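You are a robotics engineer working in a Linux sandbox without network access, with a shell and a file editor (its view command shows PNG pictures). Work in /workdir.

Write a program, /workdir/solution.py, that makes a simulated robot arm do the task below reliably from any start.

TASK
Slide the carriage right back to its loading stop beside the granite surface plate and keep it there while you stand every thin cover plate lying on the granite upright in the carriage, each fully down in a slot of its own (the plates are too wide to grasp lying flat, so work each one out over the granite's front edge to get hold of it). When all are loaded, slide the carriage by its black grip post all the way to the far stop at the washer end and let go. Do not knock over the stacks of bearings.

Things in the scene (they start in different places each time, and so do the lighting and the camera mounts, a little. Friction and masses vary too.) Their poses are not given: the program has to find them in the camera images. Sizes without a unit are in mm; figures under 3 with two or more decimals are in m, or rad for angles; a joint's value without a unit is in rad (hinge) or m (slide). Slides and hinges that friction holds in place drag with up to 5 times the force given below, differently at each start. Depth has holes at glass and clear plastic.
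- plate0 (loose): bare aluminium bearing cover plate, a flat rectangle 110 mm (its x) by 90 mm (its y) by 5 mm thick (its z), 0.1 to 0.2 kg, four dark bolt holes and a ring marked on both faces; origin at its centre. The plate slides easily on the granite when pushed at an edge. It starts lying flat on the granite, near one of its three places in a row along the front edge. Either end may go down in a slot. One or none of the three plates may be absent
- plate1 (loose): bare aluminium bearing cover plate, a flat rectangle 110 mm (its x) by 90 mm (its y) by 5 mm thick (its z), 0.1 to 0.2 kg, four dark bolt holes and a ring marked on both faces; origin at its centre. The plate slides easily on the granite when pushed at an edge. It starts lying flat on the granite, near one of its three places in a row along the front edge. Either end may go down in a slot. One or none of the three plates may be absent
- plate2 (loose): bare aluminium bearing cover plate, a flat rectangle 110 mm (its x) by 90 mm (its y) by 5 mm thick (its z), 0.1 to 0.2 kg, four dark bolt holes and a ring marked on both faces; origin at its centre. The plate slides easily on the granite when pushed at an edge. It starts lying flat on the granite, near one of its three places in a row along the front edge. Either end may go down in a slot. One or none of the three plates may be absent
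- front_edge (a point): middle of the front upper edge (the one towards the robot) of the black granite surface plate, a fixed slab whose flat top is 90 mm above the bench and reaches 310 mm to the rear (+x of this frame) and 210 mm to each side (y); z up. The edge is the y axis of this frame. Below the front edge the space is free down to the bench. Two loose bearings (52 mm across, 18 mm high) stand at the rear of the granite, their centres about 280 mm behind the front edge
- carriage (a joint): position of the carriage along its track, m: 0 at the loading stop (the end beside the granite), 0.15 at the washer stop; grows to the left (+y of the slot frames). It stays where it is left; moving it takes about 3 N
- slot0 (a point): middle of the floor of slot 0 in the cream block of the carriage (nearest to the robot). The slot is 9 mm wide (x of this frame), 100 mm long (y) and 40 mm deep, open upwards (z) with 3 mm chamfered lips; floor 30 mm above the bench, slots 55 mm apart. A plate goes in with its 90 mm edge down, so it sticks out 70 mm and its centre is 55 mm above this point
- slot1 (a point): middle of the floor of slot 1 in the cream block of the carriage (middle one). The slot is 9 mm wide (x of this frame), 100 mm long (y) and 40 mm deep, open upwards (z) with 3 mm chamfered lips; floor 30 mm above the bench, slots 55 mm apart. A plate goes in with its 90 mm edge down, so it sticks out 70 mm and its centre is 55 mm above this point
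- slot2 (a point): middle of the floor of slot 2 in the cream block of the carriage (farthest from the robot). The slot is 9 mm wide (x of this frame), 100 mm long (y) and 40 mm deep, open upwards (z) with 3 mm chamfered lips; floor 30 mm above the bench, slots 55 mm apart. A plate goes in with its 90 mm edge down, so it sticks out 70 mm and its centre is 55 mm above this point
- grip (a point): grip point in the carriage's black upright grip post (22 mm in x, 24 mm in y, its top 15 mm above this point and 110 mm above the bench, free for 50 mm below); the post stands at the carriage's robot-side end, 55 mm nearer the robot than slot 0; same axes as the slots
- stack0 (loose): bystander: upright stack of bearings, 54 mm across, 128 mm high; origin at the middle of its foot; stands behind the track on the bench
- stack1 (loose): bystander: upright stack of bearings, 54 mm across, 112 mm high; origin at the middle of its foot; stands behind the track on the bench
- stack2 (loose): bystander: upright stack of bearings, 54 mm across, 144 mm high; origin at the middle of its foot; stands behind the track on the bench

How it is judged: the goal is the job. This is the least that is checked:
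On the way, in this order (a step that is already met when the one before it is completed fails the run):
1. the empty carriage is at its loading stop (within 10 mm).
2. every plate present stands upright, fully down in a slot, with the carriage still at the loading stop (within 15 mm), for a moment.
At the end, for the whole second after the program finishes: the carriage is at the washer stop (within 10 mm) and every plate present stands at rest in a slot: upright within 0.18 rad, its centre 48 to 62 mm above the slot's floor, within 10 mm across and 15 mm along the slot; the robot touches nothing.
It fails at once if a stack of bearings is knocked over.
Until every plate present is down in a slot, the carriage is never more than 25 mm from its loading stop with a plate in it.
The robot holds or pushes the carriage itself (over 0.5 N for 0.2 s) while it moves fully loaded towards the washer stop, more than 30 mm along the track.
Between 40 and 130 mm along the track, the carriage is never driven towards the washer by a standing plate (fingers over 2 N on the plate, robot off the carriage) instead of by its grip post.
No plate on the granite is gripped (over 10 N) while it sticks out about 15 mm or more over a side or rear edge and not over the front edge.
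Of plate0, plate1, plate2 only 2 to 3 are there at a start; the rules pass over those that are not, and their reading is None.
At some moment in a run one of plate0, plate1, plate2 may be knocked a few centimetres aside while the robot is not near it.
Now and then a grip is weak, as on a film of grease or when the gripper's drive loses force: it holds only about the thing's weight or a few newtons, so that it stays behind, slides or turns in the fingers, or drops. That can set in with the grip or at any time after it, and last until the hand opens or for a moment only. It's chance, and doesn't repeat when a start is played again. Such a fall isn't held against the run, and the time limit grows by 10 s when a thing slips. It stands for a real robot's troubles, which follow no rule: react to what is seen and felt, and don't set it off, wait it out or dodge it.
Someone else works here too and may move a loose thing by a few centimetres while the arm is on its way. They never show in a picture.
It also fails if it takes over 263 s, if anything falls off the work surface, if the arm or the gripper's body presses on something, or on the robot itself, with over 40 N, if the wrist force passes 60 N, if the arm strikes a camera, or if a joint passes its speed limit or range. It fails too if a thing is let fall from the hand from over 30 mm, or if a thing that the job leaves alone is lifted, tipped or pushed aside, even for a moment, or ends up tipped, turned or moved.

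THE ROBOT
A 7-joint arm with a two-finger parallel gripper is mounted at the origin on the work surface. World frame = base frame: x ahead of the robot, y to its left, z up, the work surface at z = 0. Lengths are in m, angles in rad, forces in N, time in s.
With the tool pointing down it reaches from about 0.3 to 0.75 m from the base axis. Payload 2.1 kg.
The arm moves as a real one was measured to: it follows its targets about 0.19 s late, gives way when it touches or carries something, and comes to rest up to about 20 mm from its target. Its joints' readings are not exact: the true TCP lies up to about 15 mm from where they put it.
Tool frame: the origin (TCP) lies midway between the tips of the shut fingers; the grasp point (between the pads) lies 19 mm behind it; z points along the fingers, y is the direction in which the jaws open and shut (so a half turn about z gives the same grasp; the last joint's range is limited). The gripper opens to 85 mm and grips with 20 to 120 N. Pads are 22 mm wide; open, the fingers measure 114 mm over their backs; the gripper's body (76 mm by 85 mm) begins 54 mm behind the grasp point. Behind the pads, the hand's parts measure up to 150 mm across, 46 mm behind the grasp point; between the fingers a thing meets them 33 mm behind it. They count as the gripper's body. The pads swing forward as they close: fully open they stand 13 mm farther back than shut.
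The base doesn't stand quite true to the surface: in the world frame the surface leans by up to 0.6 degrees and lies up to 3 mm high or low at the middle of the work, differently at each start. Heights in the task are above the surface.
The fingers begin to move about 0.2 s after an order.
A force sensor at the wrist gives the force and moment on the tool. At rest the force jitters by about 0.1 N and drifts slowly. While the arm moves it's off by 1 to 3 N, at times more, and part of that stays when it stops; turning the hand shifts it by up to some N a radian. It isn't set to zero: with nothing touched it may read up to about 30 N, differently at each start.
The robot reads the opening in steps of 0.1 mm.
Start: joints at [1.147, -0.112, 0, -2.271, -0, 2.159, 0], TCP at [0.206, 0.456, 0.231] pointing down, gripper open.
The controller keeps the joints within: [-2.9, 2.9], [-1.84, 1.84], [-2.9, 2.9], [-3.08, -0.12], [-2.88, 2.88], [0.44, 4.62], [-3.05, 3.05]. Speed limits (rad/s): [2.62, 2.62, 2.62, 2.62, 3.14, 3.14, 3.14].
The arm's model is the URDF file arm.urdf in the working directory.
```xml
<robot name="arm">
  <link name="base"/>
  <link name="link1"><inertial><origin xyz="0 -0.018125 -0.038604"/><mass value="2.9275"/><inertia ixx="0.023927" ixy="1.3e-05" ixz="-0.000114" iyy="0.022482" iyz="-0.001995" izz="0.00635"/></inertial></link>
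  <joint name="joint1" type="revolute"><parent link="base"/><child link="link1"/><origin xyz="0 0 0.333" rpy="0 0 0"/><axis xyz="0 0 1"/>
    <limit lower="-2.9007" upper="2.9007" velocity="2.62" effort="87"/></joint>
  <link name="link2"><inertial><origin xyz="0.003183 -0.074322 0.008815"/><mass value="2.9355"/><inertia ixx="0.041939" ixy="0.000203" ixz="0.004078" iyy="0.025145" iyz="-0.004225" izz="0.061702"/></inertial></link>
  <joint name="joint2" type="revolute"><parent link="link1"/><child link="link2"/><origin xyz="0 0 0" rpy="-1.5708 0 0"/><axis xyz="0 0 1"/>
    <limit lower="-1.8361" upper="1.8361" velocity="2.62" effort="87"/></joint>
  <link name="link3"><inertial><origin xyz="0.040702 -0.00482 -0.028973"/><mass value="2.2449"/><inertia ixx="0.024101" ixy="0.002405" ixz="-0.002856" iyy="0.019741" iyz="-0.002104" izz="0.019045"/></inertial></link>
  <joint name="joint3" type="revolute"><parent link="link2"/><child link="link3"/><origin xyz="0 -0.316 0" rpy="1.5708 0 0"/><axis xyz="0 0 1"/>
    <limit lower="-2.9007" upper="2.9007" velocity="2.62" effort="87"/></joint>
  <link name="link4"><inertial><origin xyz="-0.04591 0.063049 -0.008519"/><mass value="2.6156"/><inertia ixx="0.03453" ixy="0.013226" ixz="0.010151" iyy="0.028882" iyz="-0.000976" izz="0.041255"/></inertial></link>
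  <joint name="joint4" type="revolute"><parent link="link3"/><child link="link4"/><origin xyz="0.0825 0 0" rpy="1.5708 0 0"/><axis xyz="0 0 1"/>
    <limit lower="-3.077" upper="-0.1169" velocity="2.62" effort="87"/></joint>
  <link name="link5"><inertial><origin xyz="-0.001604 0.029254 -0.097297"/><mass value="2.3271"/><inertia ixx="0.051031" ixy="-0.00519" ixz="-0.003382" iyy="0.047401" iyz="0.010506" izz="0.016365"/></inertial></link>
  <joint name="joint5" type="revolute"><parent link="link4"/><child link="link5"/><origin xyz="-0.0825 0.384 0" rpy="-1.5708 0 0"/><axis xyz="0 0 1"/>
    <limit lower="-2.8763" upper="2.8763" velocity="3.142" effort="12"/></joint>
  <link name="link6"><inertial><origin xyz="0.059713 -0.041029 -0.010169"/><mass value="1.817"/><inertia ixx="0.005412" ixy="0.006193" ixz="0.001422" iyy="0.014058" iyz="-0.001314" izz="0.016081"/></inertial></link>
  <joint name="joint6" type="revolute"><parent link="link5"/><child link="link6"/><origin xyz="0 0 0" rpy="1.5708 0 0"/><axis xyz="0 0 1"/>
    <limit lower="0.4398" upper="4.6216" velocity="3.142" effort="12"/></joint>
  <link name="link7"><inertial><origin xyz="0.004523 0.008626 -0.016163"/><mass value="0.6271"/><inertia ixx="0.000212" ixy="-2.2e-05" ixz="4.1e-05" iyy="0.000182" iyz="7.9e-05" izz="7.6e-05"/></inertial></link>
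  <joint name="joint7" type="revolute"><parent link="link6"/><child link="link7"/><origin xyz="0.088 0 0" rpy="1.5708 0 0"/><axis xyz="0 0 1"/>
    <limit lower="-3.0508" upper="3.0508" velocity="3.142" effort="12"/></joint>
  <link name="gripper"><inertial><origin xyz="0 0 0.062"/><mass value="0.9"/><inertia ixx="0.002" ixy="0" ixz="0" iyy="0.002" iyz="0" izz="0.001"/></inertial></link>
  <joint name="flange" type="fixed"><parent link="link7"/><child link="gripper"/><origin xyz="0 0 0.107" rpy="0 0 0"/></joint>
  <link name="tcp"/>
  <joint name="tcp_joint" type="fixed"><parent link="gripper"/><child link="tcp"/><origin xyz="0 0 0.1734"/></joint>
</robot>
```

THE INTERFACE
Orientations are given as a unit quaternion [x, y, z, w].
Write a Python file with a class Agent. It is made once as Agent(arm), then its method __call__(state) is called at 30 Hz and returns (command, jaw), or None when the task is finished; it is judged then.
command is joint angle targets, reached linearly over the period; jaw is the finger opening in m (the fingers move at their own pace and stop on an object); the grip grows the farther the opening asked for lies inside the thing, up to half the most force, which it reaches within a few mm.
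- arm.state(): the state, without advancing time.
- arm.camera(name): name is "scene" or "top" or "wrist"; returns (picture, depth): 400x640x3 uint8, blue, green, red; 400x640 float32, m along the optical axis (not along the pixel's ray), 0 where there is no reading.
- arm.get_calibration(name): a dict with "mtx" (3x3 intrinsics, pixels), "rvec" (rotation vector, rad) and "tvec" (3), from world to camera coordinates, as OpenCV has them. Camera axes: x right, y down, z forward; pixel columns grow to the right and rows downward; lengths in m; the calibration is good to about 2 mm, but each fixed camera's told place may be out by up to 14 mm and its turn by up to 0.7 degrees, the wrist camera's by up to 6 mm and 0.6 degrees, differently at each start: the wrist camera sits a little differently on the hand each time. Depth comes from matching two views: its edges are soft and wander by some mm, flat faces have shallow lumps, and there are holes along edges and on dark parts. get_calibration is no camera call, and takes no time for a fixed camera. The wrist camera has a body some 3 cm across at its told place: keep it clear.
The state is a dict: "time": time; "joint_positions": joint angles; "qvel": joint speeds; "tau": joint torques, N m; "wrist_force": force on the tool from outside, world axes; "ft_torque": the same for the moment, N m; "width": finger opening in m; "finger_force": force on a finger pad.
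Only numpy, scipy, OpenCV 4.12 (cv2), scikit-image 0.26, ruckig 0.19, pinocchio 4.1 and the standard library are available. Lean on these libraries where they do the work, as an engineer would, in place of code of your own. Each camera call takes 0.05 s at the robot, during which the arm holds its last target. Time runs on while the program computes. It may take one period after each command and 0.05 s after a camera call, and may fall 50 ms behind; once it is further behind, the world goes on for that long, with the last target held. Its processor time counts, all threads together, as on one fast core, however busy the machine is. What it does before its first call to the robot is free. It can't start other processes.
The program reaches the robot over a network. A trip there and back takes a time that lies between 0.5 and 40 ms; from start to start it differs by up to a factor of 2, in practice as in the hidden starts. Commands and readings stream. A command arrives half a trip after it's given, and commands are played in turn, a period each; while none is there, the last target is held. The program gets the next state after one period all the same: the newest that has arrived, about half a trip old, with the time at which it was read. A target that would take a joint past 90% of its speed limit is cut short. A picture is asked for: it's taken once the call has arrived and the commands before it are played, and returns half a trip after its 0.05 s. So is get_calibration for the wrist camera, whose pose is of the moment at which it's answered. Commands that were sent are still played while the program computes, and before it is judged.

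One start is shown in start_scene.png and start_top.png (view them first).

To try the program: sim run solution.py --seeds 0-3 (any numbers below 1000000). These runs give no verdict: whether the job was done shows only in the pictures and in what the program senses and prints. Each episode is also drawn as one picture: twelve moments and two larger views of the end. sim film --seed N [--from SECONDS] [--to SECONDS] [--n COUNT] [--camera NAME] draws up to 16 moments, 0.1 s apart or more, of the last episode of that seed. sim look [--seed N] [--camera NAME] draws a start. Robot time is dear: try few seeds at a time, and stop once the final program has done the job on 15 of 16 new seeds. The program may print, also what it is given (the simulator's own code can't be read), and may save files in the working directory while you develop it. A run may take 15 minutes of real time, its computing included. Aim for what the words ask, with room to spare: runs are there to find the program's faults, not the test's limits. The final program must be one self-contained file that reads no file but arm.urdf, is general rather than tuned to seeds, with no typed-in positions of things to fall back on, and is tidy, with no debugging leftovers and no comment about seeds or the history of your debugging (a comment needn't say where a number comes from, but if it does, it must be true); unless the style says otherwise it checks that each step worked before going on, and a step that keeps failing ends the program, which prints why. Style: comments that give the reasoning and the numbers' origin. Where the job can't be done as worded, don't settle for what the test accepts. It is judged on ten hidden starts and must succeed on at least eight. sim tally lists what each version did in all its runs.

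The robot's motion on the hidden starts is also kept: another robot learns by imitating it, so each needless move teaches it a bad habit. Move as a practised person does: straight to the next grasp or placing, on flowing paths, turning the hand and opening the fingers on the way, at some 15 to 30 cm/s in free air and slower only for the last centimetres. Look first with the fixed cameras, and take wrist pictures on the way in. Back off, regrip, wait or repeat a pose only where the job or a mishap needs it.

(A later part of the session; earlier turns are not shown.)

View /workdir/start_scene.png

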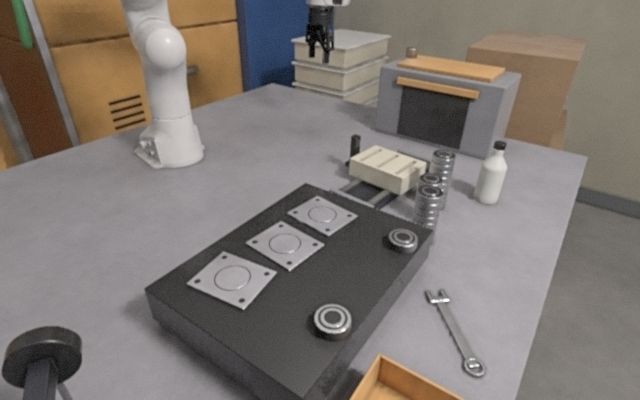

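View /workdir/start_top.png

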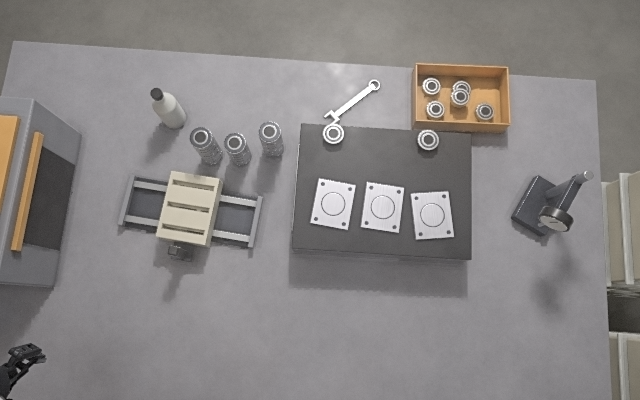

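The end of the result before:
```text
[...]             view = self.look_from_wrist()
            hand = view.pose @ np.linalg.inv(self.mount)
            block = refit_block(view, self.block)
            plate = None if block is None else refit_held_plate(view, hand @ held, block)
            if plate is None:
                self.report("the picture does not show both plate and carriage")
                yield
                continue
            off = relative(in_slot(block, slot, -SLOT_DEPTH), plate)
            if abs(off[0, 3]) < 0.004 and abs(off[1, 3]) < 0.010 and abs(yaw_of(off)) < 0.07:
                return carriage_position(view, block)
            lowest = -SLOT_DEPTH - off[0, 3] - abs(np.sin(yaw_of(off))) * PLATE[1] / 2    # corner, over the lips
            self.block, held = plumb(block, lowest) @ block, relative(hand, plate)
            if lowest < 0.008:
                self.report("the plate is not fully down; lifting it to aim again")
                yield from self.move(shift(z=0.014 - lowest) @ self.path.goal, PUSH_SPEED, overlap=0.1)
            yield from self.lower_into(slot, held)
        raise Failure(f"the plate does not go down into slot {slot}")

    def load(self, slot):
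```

```bash
cd /workdir && wc -l solution.py && sed -n 1,560p solution.py
```

```bash
cd /workdir && sed -n 561,1100p solution.py
```

```text
1159 solution.py
"""Load the cover plates from the granite into the carriage and send it to the washer.

The top camera gives the layout. It and the joint readings are each out by a centimetre or
more, so every fine move is aimed with a wrist picture taken on the way in: such a picture
shares the readings' local error, which therefore cancels.

For each plate the hand points down and draws it over the front edge with two fingertips,
swings level to take it by the overhang, and swings down again to stand it in a slot.

Poses are 4x4 matrices in the base frame; lengths are in m, angles in rad, forces in N.
"""
from collections import deque, namedtuple

import cv2
import numpy as np
import pinocchio as pin
from scipy.interpolate import CubicHermiteSpline

cv2.setNumThreads(1)    # the time of all threads counts, so more of them gain nothing

DT = 1 / 30

# Sizes from the task description.
PLATE = np.array([0.110, 0.090])
PLATE_THICKNESS = 0.005
GRANITE = np.array([0.310, 0.420])
GRANITE_HEIGHT = 0.090
BLOCK_HEIGHT = 0.070
SLOT_DEPTH = 0.040
SLOT_PITCH = 0.055
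TRAVEL = 0.150
POST = np.array([0.022, 0.024])
POST_HEIGHT = 0.110
GRIP_POINT = np.array([-2 * SLOT_PITCH, 0.0, 0.095 - BLOCK_HEIGHT])    # from the block's top
BEARING_RADIUS = 0.026
PAD_HALF = 0.011
PAD_CENTRE = 0.019      # behind the TCP

# Sizes measured in wrist pictures.
BLOCK = np.array([0.165, 0.120])
PAD_THICKNESS = 0.0075
END_STOPS = (-0.080, 0.246)     # their middles, from the block's centre at the loading stop


class Failure(Exception):
    """The job cannot go on; the message says why."""


# ---------------------------------------------------------------------------- geometry

def shift(x=0.0, y=0.0, z=0.0):
    pose = np.eye(4)
    pose[:3, 3] = x, y, z
    return pose


def turn(x=0.0, y=0.0, z=0.0):
    """The pose that turns by the rotation vector (x, y, z)."""
    pose = np.eye(4)
    pose[:3, :3] = pin.exp3(np.array([x, y, z], float))
    return pose


def relative(frame, pose):
    return np.linalg.solve(frame, pose)


def transform(pose, points):
    return points @ pose[:3, :3].T + pose[:3, 3]


def yaw_of(pose):
    return np.arctan2(pose[1, 0], pose[0, 0])


def distance(a, b):
    return np.linalg.norm(a[:3, 3] - b[:3, 3])


DOWN = turn(x=np.pi)    # hand down, jaws along y, camera on the robot's side


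# ---------------------------------------------------------------------------- motion

class Kinematics:
    # The controller's joint ranges, less 0.1 for the lead that the commands carry.
    LOWER = np.array([-2.9, -1.84, -2.9, -3.08, -2.88, 0.44, -3.05]) + 0.1
    UPPER = np.array([2.9, 1.84, 2.9, -0.12, 2.88, 4.62, 3.05]) - 0.1

    def __init__(self):
        self.model = pin.buildModelFromUrdf("arm.urdf")
        self.data = self.model.createData()
        self.tcp = self.model.getFrameId("tcp")
        self.flange = self.model.getFrameId("gripper")

    def pose(self, q):
        pin.framesForwardKinematics(self.model, self.data, q)
        return self.data.oMf[self.tcp].homogeneous

    def jacobian(self, q, frame):
        return pin.computeFrameJacobian(self.model, self.data, q, frame, pin.LOCAL_WORLD_ALIGNED)

    def solve(self, goal, q, steps):
        """Damped Newton steps from q towards the goal; small steps keep q's posture."""
        for _ in range(steps):
            pose = self.pose(q)
            error = np.r_[goal[:3, 3] - pose[:3, 3], pin.log3(goal[:3, :3] @ pose[:3, :3].T)]
            jac = self.jacobian(q, self.tcp)
            step = jac.T @ np.linalg.solve(jac @ jac.T + 1e-4 * np.eye(6), error)
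            q = np.clip(q + step / max(1.0, np.abs(step).max() / 0.3), self.LOWER, self.UPPER)
        return q

    def reach(self, goal, q):
        q = self.solve(goal, q, 25)
        if distance(self.pose(q), goal) > 0.002:
            raise Failure(f"{goal[:3, 3].round(3)} is out of reach")
        return q


class Stroke:
    """A displacement of joints and TCP, made at an even speed between two cosine ramps."""

    def __init__(self, start, cruise, ramp, joints, tcp):
        self.start, self.ramp, self.cruise = start, ramp, max(cruise, ramp)
        self.end = start + self.cruise + ramp
        self.joints, self.tcp = joints, tcp

    def share(self, time):
        def ramped(t):      # the way covered t after the speed began to rise from 0 to 1
            if t >= self.ramp:
                return t - self.ramp / 2
            return 0.0 if t <= 0 else (t - np.sin(np.pi * t / self.ramp) * self.ramp / np.pi) / 2
        return (ramped(time - self.start) - ramped(time - self.start - self.cruise)) / self.cruise


class Path:
    """The wanted motion, as a sum of strokes.

    Strokes that overlap round the corner between them, and a stroke added on the way bends
    the path to a corrected goal without a stop. The TCP follows the strokes' straight lines;
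    the hand turns as the joints' even motion takes it, which is free of wrist singularities.
    """
    JOINT_SPEED = np.array([1.0, 1.0, 1.0, 1.0, 1.6, 1.6, 2.0])     # under two thirds of the limits

    def __init__(self, kinematics, q):
        self.kin = kinematics
        self.clock = 0.0
        self.restart(q)

    def restart(self, q):
        self.strokes = []
        self.base_q, self.goal_q = q, q
        self.goal = self.kin.pose(q)
        self.base_tcp = self.goal[:3, 3]

    def add(self, goal, speed, ramp=0.35, posture=None):
        """Start a stroke now, from the last goal to this one."""
        q = self.kin.reach(goal, self.goal_q if posture is None else posture)
        joints, tcp = q - self.goal_q, goal[:3, 3] - self.goal[:3, 3]
        cruise = max(np.linalg.norm(tcp) / speed, np.abs(joints / self.JOINT_SPEED).max())
        self.strokes.append(Stroke(self.clock, cruise, ramp, joints, tcp))
        self.goal, self.goal_q = goal, q

    def remaining(self):
        return max((stroke.end - self.clock for stroke in self.strokes), default=-np.inf)

    def joints(self, ahead=0.0):
        q, tcp = self.base_q, self.base_tcp
        for stroke in self.strokes:
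            share = stroke.share(self.clock + ahead)
            q, tcp = q + share * stroke.joints, tcp + share * stroke.tcp
        pose = self.kin.pose(q)
        pose[:3, 3] = tcp
        return self.kin.solve(pose, q, 4)

    def advance(self):
        self.clock += DT
        for stroke in [s for s in self.strokes if s.end < self.clock - 1.0]:
            self.base_q, self.base_tcp = self.base_q + stroke.joints, self.base_tcp + stroke.tcp
            self.strokes.remove(stroke)


class Servo:
    """Turns the wanted motion into joint targets that the soft, sticky arm really follows.

    The arm acts as springs and dampers between target and joints, partly at the joints and
    partly at the flange, with dry friction. The figures were fitted to the torques logged in
    free motion. The target leads the wanted position by the stretch that the springs need.
    """
    JOINT_SPRING = np.diag([40.0, 30, 50, 25, 35, 25, 10])
    JOINT_DAMPER = np.diag([4.0, 6, 5, 5, 3, 2, 1])
    FLANGE_SPRING = np.diag([400.0] * 3 + [15.0] * 3)
    FLANGE_DAMPER = np.diag([37.0] * 3 + [2.0] * 3)
    FRICTION = np.array([0.70, 1.28, 0.65, 0.86, 0.78, 0.85, 0.44])
    TORQUE_OFFSET = np.array([-0.15, -0.35, -0.05, -0.27, -0.10, -0.12, 0.0])
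    HAND_WEIGHT = 2.1       # N that the arm's own gravity compensation leaves out
    DELAY = 0.135           # from a reading to the effect of the command that answers it
    LAG = 0.13              # damper over spring
    # Feedback as firm as the delay allows without hunting, tried out on a model of the arm.
    INTEGRAL_GAIN = 1.5     # 1/s
    PROPORTIONAL_GAIN = 0.35
    UNSTICK_GAIN = 3.0      # 1/s: an error counts as a speed when friction's sign is chosen

    def __init__(self, kinematics, q):
        self.kin = kinematics
        self.history = deque([(-1.0, q, np.zeros(7))], maxlen=15)
        self.trim = np.zeros(7)         # integral action, N m
        self.coast = np.zeros(7)        # run-on of the arm while a target was held
        self.contacts = np.zeros((0, 6))    # wrench directions in which the arm is to give way
        self.push = np.zeros(3)         # force that the hand is to exert

    def give_way(self, *directions):
        """Leave errors along these directions alone: there a thing, not the path, guides."""
        self.contacts = np.array([np.r_[d, np.zeros(6 - len(d))] for d in directions]).reshape(-1, 6)

    def error(self, state):
        """How far the joints are from where the commands now in effect wanted them."""
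        times = [time for time, _, _ in self.history]
        due = state["time"] - self.DELAY
        wanted = np.array([np.r_[q, speed] for _, q, speed in self.history])
        q, speed = np.reshape([np.interp(due, times, column) for column in wanted.T], (2, 7))
        error = q - state["joint_positions"]
        # The network makes the delay uncertain, and being 30 ms early or late is no error.
        return error - speed * np.clip(error @ speed / (speed @ speed + 1e-4), -0.03, 0.03)

    def command(self, path, state):
        before, q, after = (path.joints(ahead) for ahead in (-DT, 0.0, DT))
        speed, acceleration = (after - before) / (2 * DT), (after - 2 * q + before) / DT ** 2
        flange, tcp = self.kin.jacobian(q, self.kin.flange), self.kin.jacobian(q, self.kin.tcp)
        compliance = np.linalg.inv(self.JOINT_SPRING + flange.T @ self.FLANGE_SPRING @ flange)
        damper = self.JOINT_DAMPER + flange.T @ self.FLANGE_DAMPER @ flange

        error = self.error(state)
        if len(self.contacts):
            rows = self.contacts @ tcp
            error -= compliance @ rows.T @ np.linalg.solve(rows @ compliance @ rows.T, rows @ error)
        self.trim += self.INTEGRAL_GAIN * DT * np.linalg.solve(compliance, error)
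        self.trim = np.clip(self.trim, -1.5 * self.FRICTION, 1.5 * self.FRICTION)

        torque = (damper @ speed
                  + pin.crba(self.kin.model, self.kin.data, q) @ acceleration
                  + 0.97 * self.FRICTION * np.tanh((speed + self.UNSTICK_GAIN * error) / 0.006)
                  + self.HAND_WEIGHT * (tcp[2] + flange[2]) / 2 + self.TORQUE_OFFSET
                  + tcp[:3].T @ self.push + self.trim)

        # During a picture the path waits, but the arm runs on into the lead of its last target.
        last_time, _, last_speed = self.history[-1]
        held = max(state["time"] - last_time - 1.5 * DT, 0.0)
        self.coast = self.coast * np.exp(-DT / self.LAG) + last_speed * self.LAG * (1 - np.exp(-held / self.LAG))
        self.history.append((max(state["time"], last_time + 1e-4), q + self.coast, speed))
        return np.clip(q + compliance @ torque + self.PROPORTIONAL_GAIN * error, self.kin.LOWER - 0.09, self.kin.UPPER + 0.09)


# ---------------------------------------------------------------------------- vision

def pose_of_camera(calibration):
    to_camera = turn(*np.ravel(calibration["rvec"]))
    to_camera[:3, 3] = np.ravel(calibration["tvec"])
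    return np.linalg.inv(to_camera)


def tip_setback(opening):
    """How far the fingertips stand behind the TCP: they swing on an arc, 13 mm at 85 mm."""
    return 0.013 * (opening / 0.085) ** 2.4


class View:
    """A picture and its depth, with the camera's pose."""

    def __init__(self, picture, depth, matrix, pose):
        self.picture, self.matrix, self.pose = picture, matrix, pose
        self.depth = cv2.medianBlur(depth, 3)       # closes single-pixel holes

    def project(self, points):
        """Pixel columns and rows of points."""
        pixels = transform(np.linalg.inv(self.pose), points) @ self.matrix.T
        ahead = np.maximum(pixels[..., 2], 1e-3)
        return (pixels[..., 0] / ahead).astype(np.float32), (pixels[..., 1] / ahead).astype(np.float32)

    def lift(self, frame, columns, rows, depth):
        """The points that pixels show, in a frame's coordinates."""
        rays = np.stack([columns, rows, np.ones_like(depth)], -1) @ np.linalg.inv(self.matrix).T
        return transform(relative(frame, self.pose), rays * depth[..., None])

    def cloud(self, frame, step):
        rows, columns = np.nonzero(self.depth[::step, ::step])
        return self.lift(frame, columns * step, rows * step, self.depth[rows * step, columns * step])

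    def heights(self, frame, spots, level=0.0):
        """Height in the frame of what is seen towards spots (x, y, level); NaN if nothing is."""
        points = np.concatenate([spots, np.full_like(spots[..., :1], level)], -1)
        columns, rows = self.project(transform(frame, points))
        depth = cv2.remap(self.depth, columns, rows, cv2.INTER_NEAREST)
        return np.where(depth > 0, self.lift(frame, columns, rows, depth)[..., 2], np.nan)

    def greys(self, frame, spots):
        """Brightness of the picture at spots (x, y, 0) of a frame."""
        points = np.concatenate([spots, np.zeros_like(spots[..., :1])], -1)
        return cv2.remap(self.picture, *self.project(transform(frame, points)), cv2.INTER_LINEAR).mean(-1)


def grid(low, high, pitch):
    """Spots (x, y) that cover a rectangle, x along the first index."""
    axes = [np.arange(a, b, pitch) for a, b in zip(low, high)]
    return np.stack(np.meshgrid(*axes, indexing="ij"), -1)


def outline_of(size):
    """Spots along a rectangle's sides (+x, -x, +y, -y), short of the corners, and their normals."""
    normals = np.repeat([[1.0, 0], [-1, 0], [0, 1], [0, -1]], 40, axis=0)
    along = np.tile(np.linspace(-0.44, 0.44, 40), 4)[:, None]
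    return (normals / 2 + np.abs(normals[:, ::-1]) * along) * size, normals


def settle_on_plane(view, frame, size, tolerance=0.0012, reach=0.025, step=4, ledge=0.0):
    """Raise and tilt a frame on to the flat face of this size that is seen near its xy plane.

    Things `ledge` thick may lie on the face, and from close by they may cover most of it.
    """
    points = view.cloud(frame, step)
    points = points[(np.abs(points) < np.r_[size / 2, reach]).all(1)]
    if len(points) < 100:
        return None
    points = points[::len(points) // 2000 + 1]
    terms, z = np.c_[points[:, :2], np.ones(len(points))], points[:, 2]
    triples = np.random.default_rng(0).integers(len(points), size=(80, 3))
    planes = (np.linalg.pinv(terms[triples]) @ z[triples][..., None])[..., 0]
    planes = np.vstack([planes, planes - (0, 0, ledge)])
    heights = z - planes @ terms.T
    support = (np.abs(heights) < tolerance).sum(1) + 0.9 * (np.abs(heights - ledge) < tolerance).sum(1)
    plane = planes[np.argmax(support * (np.hypot(*planes[:, :2].T) < 0.08))]
    for _ in range(3):
        flat = z - ledge * (z - terms @ plane > ledge / 2)
        on = np.abs(terms @ plane - flat) < tolerance
        plane = np.linalg.lstsq(terms[on], flat[on])[0]
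    return frame @ shift(z=plane[2]) @ turn(x=plane[1], y=-plane[0])


def match_rectangles(evidence, spots, size, angles, least):
    """Rectangles in a map that is +1 on them, -1 beside them and 0 where that is unknown.

    Returns their poses in the map's frame, best first. A score of 1 is a full inside with a
    free 8 mm margin all round; touching neighbours spoil only a part of that.
    """
    pitch = spots[1, 0, 0] - spots[0, 0, 0]
    half = int((np.hypot(*size) / 2 + 0.012) / pitch)
    cells = (np.stack(np.indices((2 * half + 1,) * 2), -1) - half) * pitch
    scores = []
    for angle in angles:
        outside = (np.abs(cells @ turn(z=angle)[:2, :2]) - size / 2).max(-1)
        inner, margin = outside < 0, (outside >= 0) & (outside < 0.008)
        kernel = (inner / inner.sum() - margin / margin.sum()) / 2
        scores.append(cv2.filter2D(evidence.astype(np.float32), -1, kernel, borderType=cv2.BORDER_CONSTANT))
    best, best_angle = np.max(scores, 0), np.argmax(scores, 0)
    found = []
    while best.max() > least:
        cell = np.unravel_index(best.argmax(), best.shape)
        found.append(shift(*spots[cell]) @ turn(z=angles[best_angle[cell]]))
        best[np.linalg.norm(spots - spots[cell], axis=-1) < 0.8 * size.min()] = 0
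    return found


def fit_outline(view, frame, size, drop, searches):
    """Slide and turn a frame on a rectangular top face until its outline lies on the depth edges.

    The edge is taken where the surface falls `drop` below the face. Depth makes things look
    somewhat too large or small, so a common growth is fitted along with the pose. Returns
    the frame and the share of each side (+x, -x, +y, -y) that was seen where it should be.
    """
    outline, normals = outline_of(size)
    moments = outline[:, 0] * normals[:, 1] - outline[:, 1] * normals[:, 0]
    terms = np.c_[normals, moments, np.ones(len(normals))]
    for search in searches:
        steps = np.linspace(-search, search, 61)
        heights = view.heights(frame, outline[:, None] + steps[:, None] * normals[:, None], -drop)
        inside = np.where(np.isnan(heights), 0.5, heights > -drop)
        clear = ~(heights > 0.001 + drop).any(1) & (np.isnan(heights).mean(1) < 0.3)
        seen = clear & (inside[:, :3] == 1).all(1) & (inside[:, -3:] == 0).all(1)
        offsets = (2 * inside.mean(1) - 1) * search
        # On a side turned away from the camera it is the upper edge that ends the face.
        eye = relative(frame, view.pose)[:3, 3]
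        offsets -= drop * np.maximum(((outline - eye[:2]) * normals).sum(1), 0) / eye[2]
        weights = seen.astype(float)
        for _ in range(5):
            prior = np.diag([0.05, 0.05, 1e-4, 3.0])    # keeps what is not seen as it was
            change = np.linalg.solve(terms.T * weights @ terms + prior, terms.T * weights @ offsets)
            misfit = np.abs(offsets - terms @ change)
            weights = seen / (1 + (misfit / (0.15 * search)) ** 2)
        frame = frame @ shift(*change[:2]) @ turn(z=change[2])
    return frame, (seen & (misfit < 0.3 * search)).reshape(4, -1).mean(1)


def fingertip_correction(view, opening):
    """The shift of the wrist camera's told place that puts the pads where the picture has them.

    The view's pose is in the tool frame. Edges of the two pads are laid over the picture, and
    the shift with the most contrast across them is searched, coarse to fine.
    """
    starts, ends = [], []
    tip = -tip_setback(opening)
    for side in (-1, 1):
        face, back = side * opening / 2, side * (opening / 2 + PAD_THICKNESS)
        for start, end in (((-PAD_HALF, face, tip), (PAD_HALF, face, tip)),
                           ((-PAD_HALF, face, tip), (-PAD_HALF, back, tip)),
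                           ((PAD_HALF, face, tip), (PAD_HALF, face, tip - 0.015)),
                           ((-PAD_HALF, back, tip), (-PAD_HALF, back, tip - 0.015))):
            starts.append(start)
            ends.append(end)
    starts, ends = np.array(starts), np.array(ends)
    points = (starts[:, None] + np.linspace(0.15, 0.85, 6)[:, None] * (ends - starts)[:, None]).reshape(-1, 3)
    runs = np.array(view.project(ends)) - view.project(starts)
    across = np.repeat((runs[::-1] * [[1], [-1]] / np.hypot(*runs)).T, 6, axis=0)
    grey = np.log(cv2.cvtColor(view.picture, cv2.COLOR_BGR2GRAY).astype(np.float32) + 20)
    best = np.zeros(3)
    for pitch, count, blur in ((0.001, 7, 1.5), (0.00025, 5, 0.7)):
        smooth = cv2.GaussianBlur(grey, (0, 0), blur)
        gradient = np.dstack([cv2.Sobel(smooth, -1, 1, 0), cv2.Sobel(smooth, -1, 0, 1)])
        shifts = best + (np.indices((2 * count + 1,) * 3).reshape(3, -1).T - count) * pitch
        seen = cv2.remap(gradient, *view.project(points - shifts[:, None]), cv2.INTER_LINEAR)
        best = shifts[np.argmax(np.sqrt(np.abs((seen * across).sum(-1))).sum(1))]
    return shift(*best - (0, 0, 0.0016))    # the mean over many mounts: the pad model's own bias


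def find_bench(view):
    """The bench's plane, seen over the ground that the arm covers ahead of it."""
    ahead = shift(x=0.5)
    bench = settle_on_plane(view, ahead, np.array([0.5, 1.0]), tolerance=0.004, reach=0.04)
    if bench is None:
        raise Failure("the top camera does not show the bench")
    return bench @ np.linalg.inv(ahead)


WORKSPACE = grid((0.25, -0.65), (1.0, 0.65), 0.004)
SQUARELY = np.radians(np.arange(-20, 21, 4))    # fixtures face the robot, roughly


def find_face(view, bench, height, size, name):
    """The centre of the rectangular face of this size at this height, in the top picture."""
    frame = bench @ shift(z=height)
    heights = view.heights(frame, WORKSPACE)
    evidence = np.where(np.isnan(heights), 0, np.where(np.abs(heights) < 0.011, 1, -1))
    found = match_rectangles(evidence, WORKSPACE, size, SQUARELY, 0.55)
    if not found:
        raise Failure(f"the top camera does not show the {name}")
    return fit_outline(view, frame @ found[0], size, 0.020, (0.025, 0.015))[0]


def carriage_position(view, block):
    """The carriage's way from the loading stop, or None if no end of its track is seen."""
    spots = grid((-0.05, -0.28), (0.05, 0.28), 0.002)
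    heights = view.heights(block @ shift(z=-BLOCK_HEIGHT), spots, 0.015)
    # The end stops are 25 mm high and span the track, which is lower between its rails.
    raised = (heights > 0.013) & (heights < 0.04)
    profile = cv2.blur(raised.mean(0)[None], (5, 1))[0]
    ways = np.arange(-0.008, TRAVEL + 0.008, 0.001)
    scores = sum(np.interp(stop - ways, spots[0, :, 1], profile) for stop in END_STOPS)
    return ways[scores > 0.9 * scores.max()].mean() if scores.max() > 0.5 else None


def plates_from_above(view, granite):
    """The plates on the granite, in its frame, from the top picture.

    From so far away depth hardly shows their 5 mm, but they are brighter than the stone. So is
    glare, which however is wider than a plate and has no sharp outline.
    """
    frame = granite @ shift(z=PLATE_THICKNESS)
    spots = grid(-GRANITE / 2 - (0.06, 0.03), GRANITE / 2 + 0.03, 0.003)
    grey, heights = view.greys(frame, spots), view.heights(frame, spots)
    on_top = np.abs(heights) < 0.012
    smooth = np.where(on_top, cv2.blur(grey, (3, 3)), np.median(grey[on_top]))
    stone = cv2.morphologyEx(smooth, cv2.MORPH_OPEN, np.ones((45, 45)))     # 135 mm
    evidence = np.where(on_top & (grey > 1.2 * stone + 15), 1, -1) * ~(heights > 0.05)  # the arm may hide some

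    def outlined(pose):
        outline, normals = outline_of(PLATE)
        inner, outer = (outline + side * 0.005 * normals for side in (-1, 1))
        across = np.stack([inner, outer])
        on_stone = np.abs(view.heights(frame @ pose, across)[1]) < 0.012
        greys = view.greys(frame @ pose, across)
        return np.mean(on_stone & (greys[0] > 1.12 * greys[1] + 5)) > 0.4

    found = match_rectangles(evidence, spots, PLATE, np.radians(np.arange(-90, 90, 5)), 0.5)
    return [shift(z=PLATE_THICKNESS) @ pose for pose in found if outlined(pose)]


def bearings_from_above(view, granite):
    """The centres (x, y) of the loose bearings on the granite, in its frame."""
    spots = grid((0.0, -GRANITE[1] / 2), GRANITE / 2 + (0.02, 0.0), 0.002)
    heights = view.heights(granite, spots, 0.014)
    raised = ((heights > 0.010) & (heights < 0.03)).astype(np.uint8)
    _, _, stats, centres = cv2.connectedComponentsWithStats(cv2.medianBlur(raised, 5))
    large = stats[1:, cv2.CC_STAT_AREA] * 0.002 ** 2 > BEARING_RADIUS ** 2
    return spots[0, 0] + centres[1:, ::-1][large] * 0.002


def refit_granite(view, granite):
    """The granite in a wrist picture, or None; and whether its front edge was seen."""
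    granite = settle_on_plane(view, granite, GRANITE, ledge=PLATE_THICKNESS)
    if granite is None:
        return None, False
    granite, sides = fit_outline(view, granite, GRANITE, 0.004, (0.045, 0.010))
    return granite, sides[1] > 0.15


def refit_plate(view, granite, expected):
    """The top face of the plate that is nearest to the expected one in a wrist picture, or None."""
    guess = relative(granite, expected)
    frame = granite @ shift(*guess[:2, 3], PLATE_THICKNESS)
    spots = grid((-0.17, -0.17), (0.17, 0.17), 0.0034)
    heights = view.heights(frame, spots)
    evidence = 1.0 * (np.abs(heights) < PLATE_THICKNESS / 2) - (heights < -PLATE_THICKNESS / 2)
    angles = yaw_of(guess) + np.radians(np.arange(-42, 43, 6))
    found = [pose for pose in match_rectangles(evidence, spots, PLATE, angles, 0.42)
             if distance(pose, np.eye(4)) < 0.11]
    if not found:
        return None
    nearest = min(found, key=lambda pose: distance(pose, np.eye(4)))
    plate, sides = fit_outline(view, frame @ nearest, PLATE, PLATE_THICKNESS / 2, (0.012, 0.007))
    return plate if min(sides[:2].sum(), sides[2:].sum()) > 0.25 else None


def refit_block(view, block):
    """The top of the carriage's block in a wrist picture, or None."""
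    block = settle_on_plane(view, block, BLOCK + 0.03, reach=0.02, step=3)
    if block is None:
        return None
    spots = grid((-0.13, -0.11), (0.13, 0.11), 0.003)
    heights = view.heights(block, spots)
    evidence = 1.0 * (np.abs(heights) < 0.004) - (heights < -0.004)
    found = match_rectangles(evidence, spots, BLOCK, np.radians([-3, 0, 3]), 0.3)
    if not found:
        return None
    block, sides = fit_outline(view, block @ found[0], BLOCK, 0.004, (0.008, 0.006))
    return block if min(sides[:2].sum(), sides[2:].sum()) > 0.25 else None


def refit_block_by_post(view, block):
    """The block, placed by its post: coming in to the post, the fingers hide its sides."""
    top = block @ shift(GRIP_POINT[0], 0, POST_HEIGHT - BLOCK_HEIGHT)
    points = view.cloud(top, 2)
    on_hand = np.linalg.norm(points - relative(top, view.pose)[:3, 3], axis=1) < 0.17
    points = points[(np.abs(points) < (0.055, 0.06, 0.028)).all(1) & ~on_hand]
    if len(points) < 60:
        return None
    points = points[points[:, 2] > np.percentile(points[:, 2], 90) - 0.003]
    top, sides = fit_outline(view, top @ shift(*np.median(points, 0)), POST, 0.004, (0.006,))
    block = block @ shift(*relative(block, top)[:3, 3] - (GRIP_POINT[0], 0, POST_HEIGHT - BLOCK_HEIGHT))
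    block = settle_on_plane(view, block, BLOCK, reach=0.008, step=3)
    if block is None:
        return None
    return fit_outline(view, block, BLOCK, 0.004, (0.010, 0.006))[0]


def refit_held_plate(view, expected, block):
    """The plate in the hand, which may have slid or turned in its own plane; or None.

    The camera sees it edge-on: depth in the plate's middle plane draws its upper edge and its
    near side. They are found as the turn at which the points pile up in the fewest lines.
    """
    middle = expected @ shift(z=-PLATE_THICKNESS / 2)
```

```text
    points = view.cloud(middle, 1)
    points = points[(np.abs(points) < (0.10, 0.10, 0.0015)).all(1)]
    points = points[transform(relative(block, middle), points)[:, 2] > 0.005]
    points = np.unique(np.round(points[:, :2] / 0.0007), axis=0) * 0.0007   # even out near and far
    if len(points) < 60:
        return None

    def piles(values):
        return np.convolve(np.bincount(np.round((values + 0.15) / 0.0005).astype(int)), [1, 2, 3, 2, 1], "same")

    def sharpness(angle):
        return sum((piles(values) ** 2.0).sum() for values in (points @ turn(z=angle)[:2, :2]).T)

    angle = max(np.radians(np.arange(-44, 44.1, 0.5)), key=sharpness)
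    down, across = (points @ turn(z=angle)[:2, :2]).T
    upper = piles(down).argmax() * 0.0005 - 0.15
    if np.ptp(across[np.abs(down - upper) < 0.002]) < 0.03:
        return None
    near = np.percentile(across[(down > upper - 0.002) & (down < upper + PLATE[0])], 10)
    return expected @ turn(z=angle) @ shift(upper + PLATE[0] / 2, near + PLATE[1] / 2)


def standing_height(view, block, slot):
    """The highest point of a plate that stands in or on a slot; None if there is none."""
    points = view.cloud(block @ shift((slot - 1) * SLOT_PITCH, 0, 0.07), 2)
    points = points[(np.abs(points) < (0.02, 0.06, 0.04)).all(1)]
    return 0.07 + np.percentile(points[:, 2], 95) if len(points) > 40 else None


# ---------------------------------------------------------------------------- pushing plates
# `lying` is the pose of a plate's top face in the frame of the granite's centre. Plates are only
# ever pushed at their edges: on their top the pads grip hardly better than the granite does.

OVERHANG = 0.040        # leaves the plate's centre 15 mm behind the edge
HOOK_OPENING = 0.048    # two fingertips this far apart steer the plate that they push
CORNER_OPENING = 0.026
LANDING_GAP = 0.008     # between plate and fingertips when these come down
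GRASP_YAW = 0.14        # more askew, a fingertip's corner would meet the granite's front
TURN_RATE = 5.0         # rad/m: 32 mm of lever against friction at corners 71 mm out allows 6

# `contact` lies, in the plate's frame, midway between the pushing tips, with x away from the plate.
Push = namedtuple("Push", "contact opening goal")


def overhang_of(lying):
    """How far a square-lying plate with this centre sticks out over the front edge."""
    return (PLATE[0] - GRANITE[0]) / 2 - lying[0, 3]


def can_grasp(lying):
    return abs(yaw_of(lying)) < GRASP_YAW and overhang_of(lying) > OVERHANG - 0.002


def edge_push(lying, quarter, way, angle):
    """A push on one of the four edges (0: the rear one) along an arc that turns the plate."""
    contact = turn(z=quarter * np.pi / 2) @ shift(PLATE[quarter % 2] / 2)
    chord = -way * (lying @ contact @ turn(z=angle / 2))[:3, 0]
    return Push(contact, HOOK_OPENING, shift(*chord) @ lying @ turn(z=angle))


def corner_push(lying, side):
    """A push 50 mm forwards with a rear corner caught between the tips.

    It needs little room behind the plate. The corner stays caught only if the push aims
    within some 20 degrees of the centre, so the plate goes a little sideways as well.
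    """
    contact = shift(PLATE[0] / 2, side * PLATE[1] / 2) @ turn(z=side * np.pi / 4) @ shift(-CORNER_OPENING / 2)
    return Push(contact, CORNER_OPENING, lying @ shift(-0.050, -side * 0.022))


def landing_room(lying, push, others, bearings):
    """The least distance from where the fingertips come down to a bearing or another plate."""
    ys = np.outer((-1, 1), (push.opening / 2, push.opening / 2 + PAD_THICKNESS)).ravel()
    tips = transform(lying @ push.contact,
                     np.array([(x, y, 0) for x in LANDING_GAP + np.linspace(0, 2 * PAD_HALF, 5) for y in ys]))
    room = [np.linalg.norm(tips[:, :2] - centre, axis=1).min() - BEARING_RADIUS for centre in bearings]
    room += [(np.abs(transform(np.linalg.inv(other), tips)[:, :2]) - PLATE / 2).max(1).min() for other in others]
    return min(room, default=1.0)


def plan_push(lying, others, bearings):
    """The push that brings a plate out to be grasped or, if none does, one that prepares for it."""
    def room(push):
        return landing_room(lying, push, others, bearings)

    yaw, forward = yaw_of(lying), max(OVERHANG - overhang_of(lying), 0.0)
    angle = -np.clip(yaw, -TURN_RATE * forward, TURN_RATE * forward)
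    if abs(yaw) < 0.55 and abs(yaw + angle) < GRASP_YAW:
        draw = edge_push(lying, 0, forward / np.cos(yaw + angle / 2), angle)
        y = draw.goal[1, 3]     # a plate near a side edge is taken inwards on the way
        draw.goal[1, 3] += np.clip(np.clip(y, -0.14, 0.14) - y, -0.2 * forward, 0.2 * forward)
        if room(draw) > 0.007:
            return draw
        pushes = [corner_push(lying, side) for side in (-1, 1)] if forward > 0.06 else []
    else:
        angle = -np.clip(yaw, -0.6, 0.6)
        pushes = [edge_push(lying, quarter, abs(angle) / TURN_RATE, angle) for quarter in range(4)]
        # The plate has to end well on the granite and off the others, within the last joint's range.
        pushes = [push for push in pushes
                  if -0.13 < push.goal[0, 3] < 0.03 and abs(push.goal[1, 3]) < 0.16
                  and all(distance(push.goal, other) > 0.11 for other in others)
                  and abs(yaw_of(lying @ push.contact)) < 2.4]
    if not pushes or max(map(room, pushes)) < 0.0:
        raise Failure("a plate lies where the fingers have no room to push it out")
    return max(pushes, key=room)


def tips_at(contact, opening, gap, height):
    """The hand pointing down, its tips `gap` from a contact and this high over the granite."""
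    edge = contact @ shift(gap, 0, height - PLATE_THICKNESS)
    # Upright, the hand reaches 0.8 m; beyond 0.76 m it leans outwards on the tips' near edge.
    radius = np.hypot(*edge[:2, 3])
    outward = edge[:2, 0] @ edge[:2, 3] / radius
    lean = np.clip((radius - 0.76) / (0.26 * outward), 0.0, 0.6) if outward > 0.1 else 0.0
    return edge @ turn(y=-lean) @ shift(PAD_HALF, 0, -tip_setback(opening)) @ DOWN


# ---------------------------------------------------------------------------- the job

TRAVEL_SPEED = 0.28
RISE_SPEED = 0.20
NEAR_SPEED = 0.14
PUSH_SPEED = 0.10
TOUCH_SPEED = 0.03

BITE = 0.029            # of the fingertips into the overhang; the rest keeps them off the granite
POST_OPENING = 0.055
GRASP_OPENING = 0.036
RELEASE_OPENING = 0.024     # narrow, for the next plate stands 55 mm away
CLEAR_HEIGHT = 0.105        # of the TCP over the block: above standing plates and the stacks
CARRY_HEIGHT = 0.062        # of a plate over the lips, so that it swings in above the post
TRIES = 4

# Postures to start the inverse kinematics from. For the level hand the wrist is rolled over,
# since its offset would otherwise hang below the hand and meet the bench.
DOWN_POSTURE = np.array([0.0, 0.45, 0.0, -1.85, 0.0, 2.3, 0.0])
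LEVEL_POSTURE = np.array([-0.9, 0.55, -0.1, -2.55, 1.9, 1.5, 1.6])
SLOT_POSTURE = np.array([0.1, 0.3, 0.0, -2.1, 0.45, 2.3, -1.6])


class Mishap(Exception):
    """A try at a plate went wrong in a way that a fresh look may put right."""


def over_post(block, height=0.0):
    """The hand at the post, its jaws along the track: it pushes even if the grip is weak."""
    return block @ shift(*GRIP_POINT) @ shift(z=height - PAD_CENTRE + 0.002) @ DOWN


def plumb(frame, drop):
    """The shift that corrects a level frame in a wrist picture for going down to it by `drop`.

    The picture shows level things tilted by a degree or two. That is mostly the hand's own
    tilt, which the joint readings miss, so the true way down is the base's vertical.
    """
    return shift(*frame[:2, 2] * drop)


def grasp_of(plate):
    """The level hand's pose on a plate's overhang, in the frame of the plate's top face.

    The hand comes in from the right: 35 degrees off the line from the base, the wrist stays
    clear of the robot's column, and 20 degrees off the plate the camera sees the plate's side.
    Beyond 38 degrees the plate's end would meet the palm.
    """
    azimuth = np.arctan2(plate[1, 3], plate[0, 3])
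    slant = np.clip(azimuth + np.radians(35) - yaw_of(plate), np.radians(20), np.radians(38))
    level = turn(z=slant) @ turn(x=np.pi / 2) @ turn(y=np.pi / 2)
    return shift(BITE - PLATE[0] / 2, 0, -PLATE_THICKNESS / 2) @ level


def in_slot(block, slot, height):
    """The pose of an upright plate whose lower edge is this high above a slot's lips."""
    centre = block @ shift((slot - 1) * SLOT_PITCH, 0, height + PLATE[0] / 2)
    return centre @ turn(y=np.pi / 2) @ shift(z=PLATE_THICKNESS / 2)


class Agent:
    """The job is a generator that plans strokes and yields once for every control period."""

    def __init__(self, arm):
        self.arm = arm
        self.kin = Kinematics()
        self.state = arm.state()
        self.path = Path(self.kin, self.state["joint_positions"])
        self.servo = Servo(self.kin, self.state["joint_positions"])
        self.jaw = self.state["width"]
        self.force_offset = self.state["wrist_force"]
        self.forces = deque(maxlen=12)
        self.plates, self.bearings = [], []     # on the granite, as last seen from the top
        self.edge_known = False     # whether the wrist camera has seen the granite's front edge
        self.script = self.job()

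    def __call__(self, state):
        self.state = state
        self.forces.append(state["wrist_force"])
        try:
            if np.linalg.norm(self.force() - self.force_offset) > 42:   # the job needs 25 N; 60 N is the limit
                raise Failure("the hand presses too hard on something")
            next(self.script)
        except StopIteration:
            return None
        except Failure as failure:
            self.report(f"giving up: {failure}")
            return None
        self.path.advance()
        return self.servo.command(self.path, self.state), self.jaw

    def report(self, message):
        print(f"{self.state['time']:.1f} s: {message}")

    # ---- senses

    def tcp(self):
        return self.kin.pose(self.state["joint_positions"])

    def force(self):
        return np.mean(list(self.forces)[-2:], 0)

    def holds_plate(self):
        return 0.002 < self.state["width"] < 0.010

    def look_from_top(self):
        images = self.arm.camera("top")
        self.state = self.arm.state()
        return View(*images, self.top["mtx"], pose_of_camera(self.top))

    def look_from_wrist(self):
        """A wrist picture, posed by the joints as they were when it was taken."""
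        before = self.state
        images = self.arm.camera("wrist")
        self.state = after = self.arm.state()
        course = CubicHermiteSpline([before["time"], after["time"]],
                                    [before["joint_positions"], after["joint_positions"]],
                                    [before["qvel"], after["qvel"]])
        taken = after["time"] - 0.054       # measured by passing a plate in both directions
        return View(*images, self.lens, self.kin.pose(course(taken)) @ self.mount)

    def look_at_plate(self, expected):
        """A plate and the granite in a new wrist picture, and whether the front edge is in it."""
        view = self.look_from_wrist()
        granite, edge_seen = refit_granite(view, self.granite)
        plate = None if granite is None else refit_plate(view, granite, expected)
        if plate is None:
            raise Mishap("the plate is not where it was")
        correction = plumb(granite, relative(granite, self.tcp())[2, 3])
        return correction @ plate, correction @ granite, edge_seen

    def list_things(self, view):
        self.plates = plates_from_above(view, self.granite_from_top)
        bearings = bearings_from_above(view, self.granite_from_top)
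        if len(bearings) >= len(self.bearings):     # fewer means that the arm hides one
            self.bearings = bearings

    def survey(self):
        """Calibrate the wrist camera on the fingertips, and find everything from the top."""
        wrist = self.arm.get_calibration("wrist")
        self.lens, told = wrist["mtx"], relative(self.tcp(), pose_of_camera(wrist))
        self.mount = fingertip_correction(View(*self.arm.camera("wrist"), self.lens, told), self.jaw) @ told
        self.top = self.arm.get_calibration("top")
        for _ in range(TRIES):
            view = self.look_from_top()
            bench = find_bench(view)
            self.granite_from_top = find_face(view, bench, GRANITE_HEIGHT, GRANITE, "granite")
            block = find_face(view, bench, BLOCK_HEIGHT, BLOCK, "carriage")
            way = carriage_position(view, block)
            self.list_things(view)
            if way is not None and len(self.plates) in (2, 3):
                return block, way
        raise Failure("the top camera does not show the track's ends and two or three plates")

    # ---- motion

    def move(self, goal, speed, overlap=0.35, ramp=0.35, posture=None):
        """Go towards the goal, and return `overlap` s before it, for the next stroke to blend in."""
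        self.path.add(goal, speed, ramp, posture)
        while self.path.remaining() > overlap:
            yield

    def probe(self, goal, speed, direction, threshold, overlap=-0.25, ramp=0.25):
        """Like move, but halts if something resists in this direction; tells whether it did."""
        rest = np.median(self.forces, 0)
        for _ in self.move(goal, speed, overlap, ramp):
            if (rest - self.force()) @ direction > threshold:
                self.halt()
                yield       # sends the relaxed target before a picture can hold the old one
                return True
            yield
        return False

    def halt(self):
        """Drop the rest of the path and let the arm rest where it is."""
        self.path.restart(self.kin.solve(self.tcp(), self.path.joints(), 4))
        self.servo.give_way(*np.eye(6))
        self.servo.push = np.zeros(3)

    def rise(self):
        """Start straight up, to where the hand is clear of everything on the work."""
        self.servo.give_way()
        height = self.block[2, 3] + CLEAR_HEIGHT - self.path.goal[2, 3]
        if height > 0.005:
            yield from self.move(shift(z=height) @ self.path.goal, RISE_SPEED, overlap=0.25, ramp=0.3)

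    def close(self):
        """Shut the fingers until they have stopped on something, or on each other."""
        self.jaw = 0.0
        start, widths = self.state["width"], deque(maxlen=3)
        for _ in range(60):
            widths.append(self.state["width"])
            if widths[0] < start - 0.002 and np.ptp(widths) < 0.0003:
                return
            yield

    def open(self, opening):
        """Open the fingers until they are well off what they held."""
        self.jaw = opening
        for _ in range(60):
            if self.state["width"] > opening - 0.012:
                return
            yield
        raise Failure("the fingers do not open")

    # ---- the carriage

    def push_carriage(self, along, way, rest):
        """Move the held post along the track until it is stopped; returns how far it went.

        The drag may be 3 to 15 N, so it is measured on the way: the arm is told to exert it,
        which keeps the hand upright, and the stop is a force clearly above it.
        """
        self.halt()
        start = self.path.goal
        self.path.add(shift(*along * max(way - 0.008, 0.0)) @ start, NEAR_SPEED, 0.4)
        creeping, drags, push = False, [], 0.0
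        while True:
            if not creeping and self.path.remaining() < 0.4:
                self.path.add(shift(*along * (way + 0.06)) @ start, TOUCH_SPEED, 0.3)
                creeping = True
            resistance = (rest - self.force()) @ along
            # If a weak grip is forced open, the post trails behind the TCP.
            gone = (self.tcp() - start)[:3, 3] @ along - max(self.state["width"] - POST[1], 0) / 2
            near_stop = gone > way - 0.012
            if gone > 0.003 and not near_stop:
                drags.append(resistance)
            drag = np.median(drags) if drags else 15.0
            stopped = resistance > (drag + 7 if near_stop else 28)
            if stopped or self.path.remaining() < -0.3:
                self.halt()
                return gone, stopped and near_stop
            push += 0.25 * (np.clip(resistance, 0, drag + 2) - push)
            self.servo.push = push * along
            yield

    def slide(self, block, way):
        """From above the post, slide the carriage by about `way` on to a stop, and let go there."""
        sign, way = np.sign(way), abs(way)
        for _ in range(TRIES):
            self.jaw = POST_OPENING
            if (yield from self.probe(over_post(block), NEAR_SPEED, -block[:3, 2], 8.0, overlap=0.15, ramp=0.35)):
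                problem = "the fingers do not get down beside the post"
            else:
                rest = np.median(self.forces, 0)
                yield from self.close()
                problem = "the post is not between the fingers"
                if abs(self.state["width"] - POST[1]) < 0.005:
                    start = self.tcp()
                    gone, at_stop = yield from self.push_carriage(sign * block[:3, 1], way, rest)
                    block = shift(*(self.tcp() - start)[:3, 3]) @ block
                    way -= gone
                    problem = None if at_stop else "the carriage does not reach its stop"
                yield from self.open(POST_OPENING)
            if problem is None:
                return block
            self.report(problem)
            self.servo.give_way()
            yield from self.move(over_post(block, 0.075), RISE_SPEED, overlap=0.0)
            block = self.find_post(block)
        raise Failure(problem)

    def approach_post(self, block):
        yield from self.rise()
        self.jaw = POST_OPENING
        yield from self.move(over_post(block, 0.085), TRAVEL_SPEED, overlap=0.3, ramp=0.45, posture=DOWN_POSTURE)

    def find_post(self, block):
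        for _ in range(TRIES):
            seen = refit_block_by_post(self.look_from_wrist(), block)
            if seen is not None:
                return seen
        raise Failure("the wrist camera does not show the grip post")

    # ---- the plates

    def hover_over(self, lying):
        """Come in over a plate, near enough to the front edge to have both in the picture."""
        x = min(lying[0, 3], 0.105 - GRANITE[0] / 2)
        above = self.granite @ shift(x, lying[1, 3], PLATE_THICKNESS) @ turn(z=np.clip(yaw_of(lying), -0.3, 0.3))
        self.jaw = HOOK_OPENING
        yield from self.move(tips_at(above, HOOK_OPENING, 0.004, 0.085), TRAVEL_SPEED, overlap=0.3, ramp=0.45,
                             posture=DOWN_POSTURE)
        plate, self.granite, edge_seen = self.look_at_plate(self.granite @ lying)
        self.edge_known |= edge_seen
        if not self.edge_known:
            raise Mishap("the granite's front edge is not in the picture")
        lying = relative(self.granite, plate)
        return lying if abs(yaw_of(lying)) < np.pi / 2 else lying @ turn(z=np.pi)

    def push_plate(self, lying, push):
        """Set two fingertips down beside a plate and push it; returns where it should now lie."""
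        def hand(pose, gap, height):
            return tips_at(self.granite @ pose @ push.contact, push.opening, gap, height)

        down = -self.granite[:3, 2]
        self.jaw = push.opening
        if abs(yaw_of(relative(self.path.goal, hand(lying, 0, 0)))) > 0.6 or overhang_of(lying) < -0.08:
            # With far to go or to turn, a straight way down would graze the plate or a bearing.
            yield from self.move(hand(lying, LANDING_GAP, 0.04), RISE_SPEED, overlap=0.2)
        if not (yield from self.probe(hand(lying, LANDING_GAP, 0.009), NEAR_SPEED, down, 6.0, 0.3, 0.35)):
            yield from self.probe(hand(lying, LANDING_GAP, -0.010), TOUCH_SPEED, down, 3.0)
        floor = (hand(lying, LANDING_GAP, 0.0) - self.tcp())[:3, 3] @ down
        # A second look, since a plate pushed off its centre would turn and could topple off.
        seen = relative(self.granite, self.look_at_plate(self.granite @ lying)[0])
        self.servo.give_way()
        if abs(floor) > 0.007 or distance(seen, lying) > 0.009 or abs(yaw_of(relative(seen, lying))) > 0.12:
            self.report("the fingertips did not come down squarely at the plate")
            yield from self.move(hand(lying, LANDING_GAP, 0.045), RISE_SPEED, overlap=0.25, ramp=0.25)
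            return seen
        height = floor + 0.0012     # off the granite, but well within the plate's 5 mm
        self.path.add(hand(lying, LANDING_GAP, height), NEAR_SPEED, 0.1)
        along = (self.granite @ (push.goal - lying))[:3, 3] / max(distance(push.goal, lying), 1e-3)
        if (yield from self.probe(hand(push.goal, 0.0, height), PUSH_SPEED, along, 12.0, 0.05, 0.4)):
            raise Mishap("the plate does not slide")
        yield from self.move(hand(push.goal, 0.004, 0.045), RISE_SPEED, overlap=0.25, ramp=0.25)
        return push.goal

    def work_out(self, lying, others):
        """Push a plate until it sticks out over the front edge; one push does as a rule."""
        for _ in range(TRIES + 2):
            if self.edge_known and can_grasp(lying):
                return lying
            lying = yield from self.hover_over(lying)
            if not can_grasp(lying):
                lying = yield from self.push_plate(lying, plan_push(lying, others, self.bearings))
        raise Mishap("the plate does not come out over the edge")

    def pick(self, plate):
        """Swing the hand level in front of the plate, take it by the overhang and lift it.

        Returns the plate's pose in the tool frame.
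        """
        def hand(back, height):
            return plate @ shift(z=height) @ grasp @ shift(z=-back)

        grasp = grasp_of(plate)
        self.jaw = GRASP_OPENING
        yield from self.move(hand(0.068, 0.088), TRAVEL_SPEED, overlap=0.48, ramp=0.5, posture=LEVEL_POSTURE)
        yield from self.move(hand(0.066, 0.055), NEAR_SPEED, overlap=0.38)      # the picture is taken on the way down
        expected, plate = plate, self.look_at_plate(plate)[0]
        off = relative(expected, plate)
        if off[0, 3] > 0.008 or abs(yaw_of(off)) > 0.2:
            raise Mishap("the plate does not stick out as it should")
        yield from self.move(hand(0.052, 0.0), NEAR_SPEED, overlap=0.3)
        blocked = yield from self.probe(hand(0.0, 0.0), PUSH_SPEED, self.path.goal[:3, 2], 6.0, 0.1, 0.35)
        if not blocked:
            self.servo.give_way(plate[:3, 2])
            yield from self.close()
        self.servo.give_way()
        if not self.holds_plate():
            yield from self.open(GRASP_OPENING)
            yield from self.move(hand(0.06, 0.0), NEAR_SPEED, overlap=0.2)
            raise Mishap("the fingers did not get the plate")
        yield from self.move(hand(0.0, 0.075), RISE_SPEED, overlap=0.3, ramp=0.3)
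        return np.linalg.inv(grasp)

    def lower_into(self, slot, held):
        """Lower the held plate through a slot's lips until it is stopped."""
        def hand(height):
            return in_slot(self.block, slot, height) @ np.linalg.inv(held)

        down = -self.block[:3, 2]
        self.servo.give_way()
        yield from self.move(hand(0.007), PUSH_SPEED, overlap=0.2)
        if (yield from self.probe(hand(-0.008), TOUCH_SPEED, down, 7.0, overlap=0.25)):
            return
        self.servo.give_way(*np.eye(3))     # from here on the slot guides the plate
        if (yield from self.probe(hand(0.004 - SLOT_DEPTH), 0.08, down, 7.0, overlap=0.25)):
            return
        if not (yield from self.probe(hand(-0.010 - SLOT_DEPTH), TOUCH_SPEED, down, 4.0)):
            self.halt()     # a weak grip lets the plate slide up without a force to feel
            yield

    def check_dropped(self, slot, above):
        """Look for a dropped plate in its slot; returns only if it has fallen fully into it."""
        self.report("the plate slipped out of the fingers")
        self.servo.give_way()
        self.jaw = RELEASE_OPENING
        yield from self.move(above, RISE_SPEED, overlap=0.1)     # the tips must be out of the space searched
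        view = self.look_from_wrist()
        block = refit_block(view, self.block)
        if block is None:
            raise Failure("the carriage is not recognised; the dropped plate may lie on it")
        top = standing_height(view, block, slot)
        if top is None:
            raise Mishap("it does not stand in the carriage")
        if abs(top - (PLATE[0] - SLOT_DEPTH)) > 0.006:
            raise Failure(f"a dropped plate lies cocked in slot {slot}, and the hand cannot right it")

    def place(self, slot, held):
        """Carry the plate to a slot and lower it, until a picture shows it fully down.

        Each round measures anew how the plate sits in the hand, so a slip is made up for.
        Returns the carriage's way from the loading stop in the last picture, if it can be told.
        """
        above = in_slot(self.block, slot, CARRY_HEIGHT) @ np.linalg.inv(held)
        yield from self.move(above, TRAVEL_SPEED, overlap=0.45, ramp=0.5, posture=SLOT_POSTURE)
        yield from self.move(shift(z=-0.025) @ above, PUSH_SPEED, overlap=0.38)
        for _ in range(TRIES + 2):
            if not self.holds_plate():
                yield from self.check_dropped(slot, above)
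                return None
            view = self.look_from_wrist()
            hand = view.pose @ np.linalg.inv(self.mount)
            block = refit_block(view, self.block)
            plate = None if block is None else refit_held_plate(view, hand @ held, block)
            if plate is None:
                self.report("the picture does not show both plate and carriage")
                yield
                continue
            off = relative(in_slot(block, slot, -SLOT_DEPTH), plate)
            if abs(off[0, 3]) < 0.004 and abs(off[1, 3]) < 0.010 and abs(yaw_of(off)) < 0.07:
                return carriage_position(view, block)
            lowest = -SLOT_DEPTH - off[0, 3] - abs(np.sin(yaw_of(off))) * PLATE[1] / 2    # corner, over the lips
            self.block, held = plumb(block, lowest) @ block, relative(hand, plate)
            if lowest < 0.008:
                self.report("the plate is not fully down; lifting it to aim again")
                yield from self.move(shift(z=0.014 - lowest) @ self.path.goal, PUSH_SPEED, overlap=0.1)
            yield from self.lower_into(slot, held)
        raise Failure(f"the plate does not go down into slot {slot}")

    def load(self, slot):
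```

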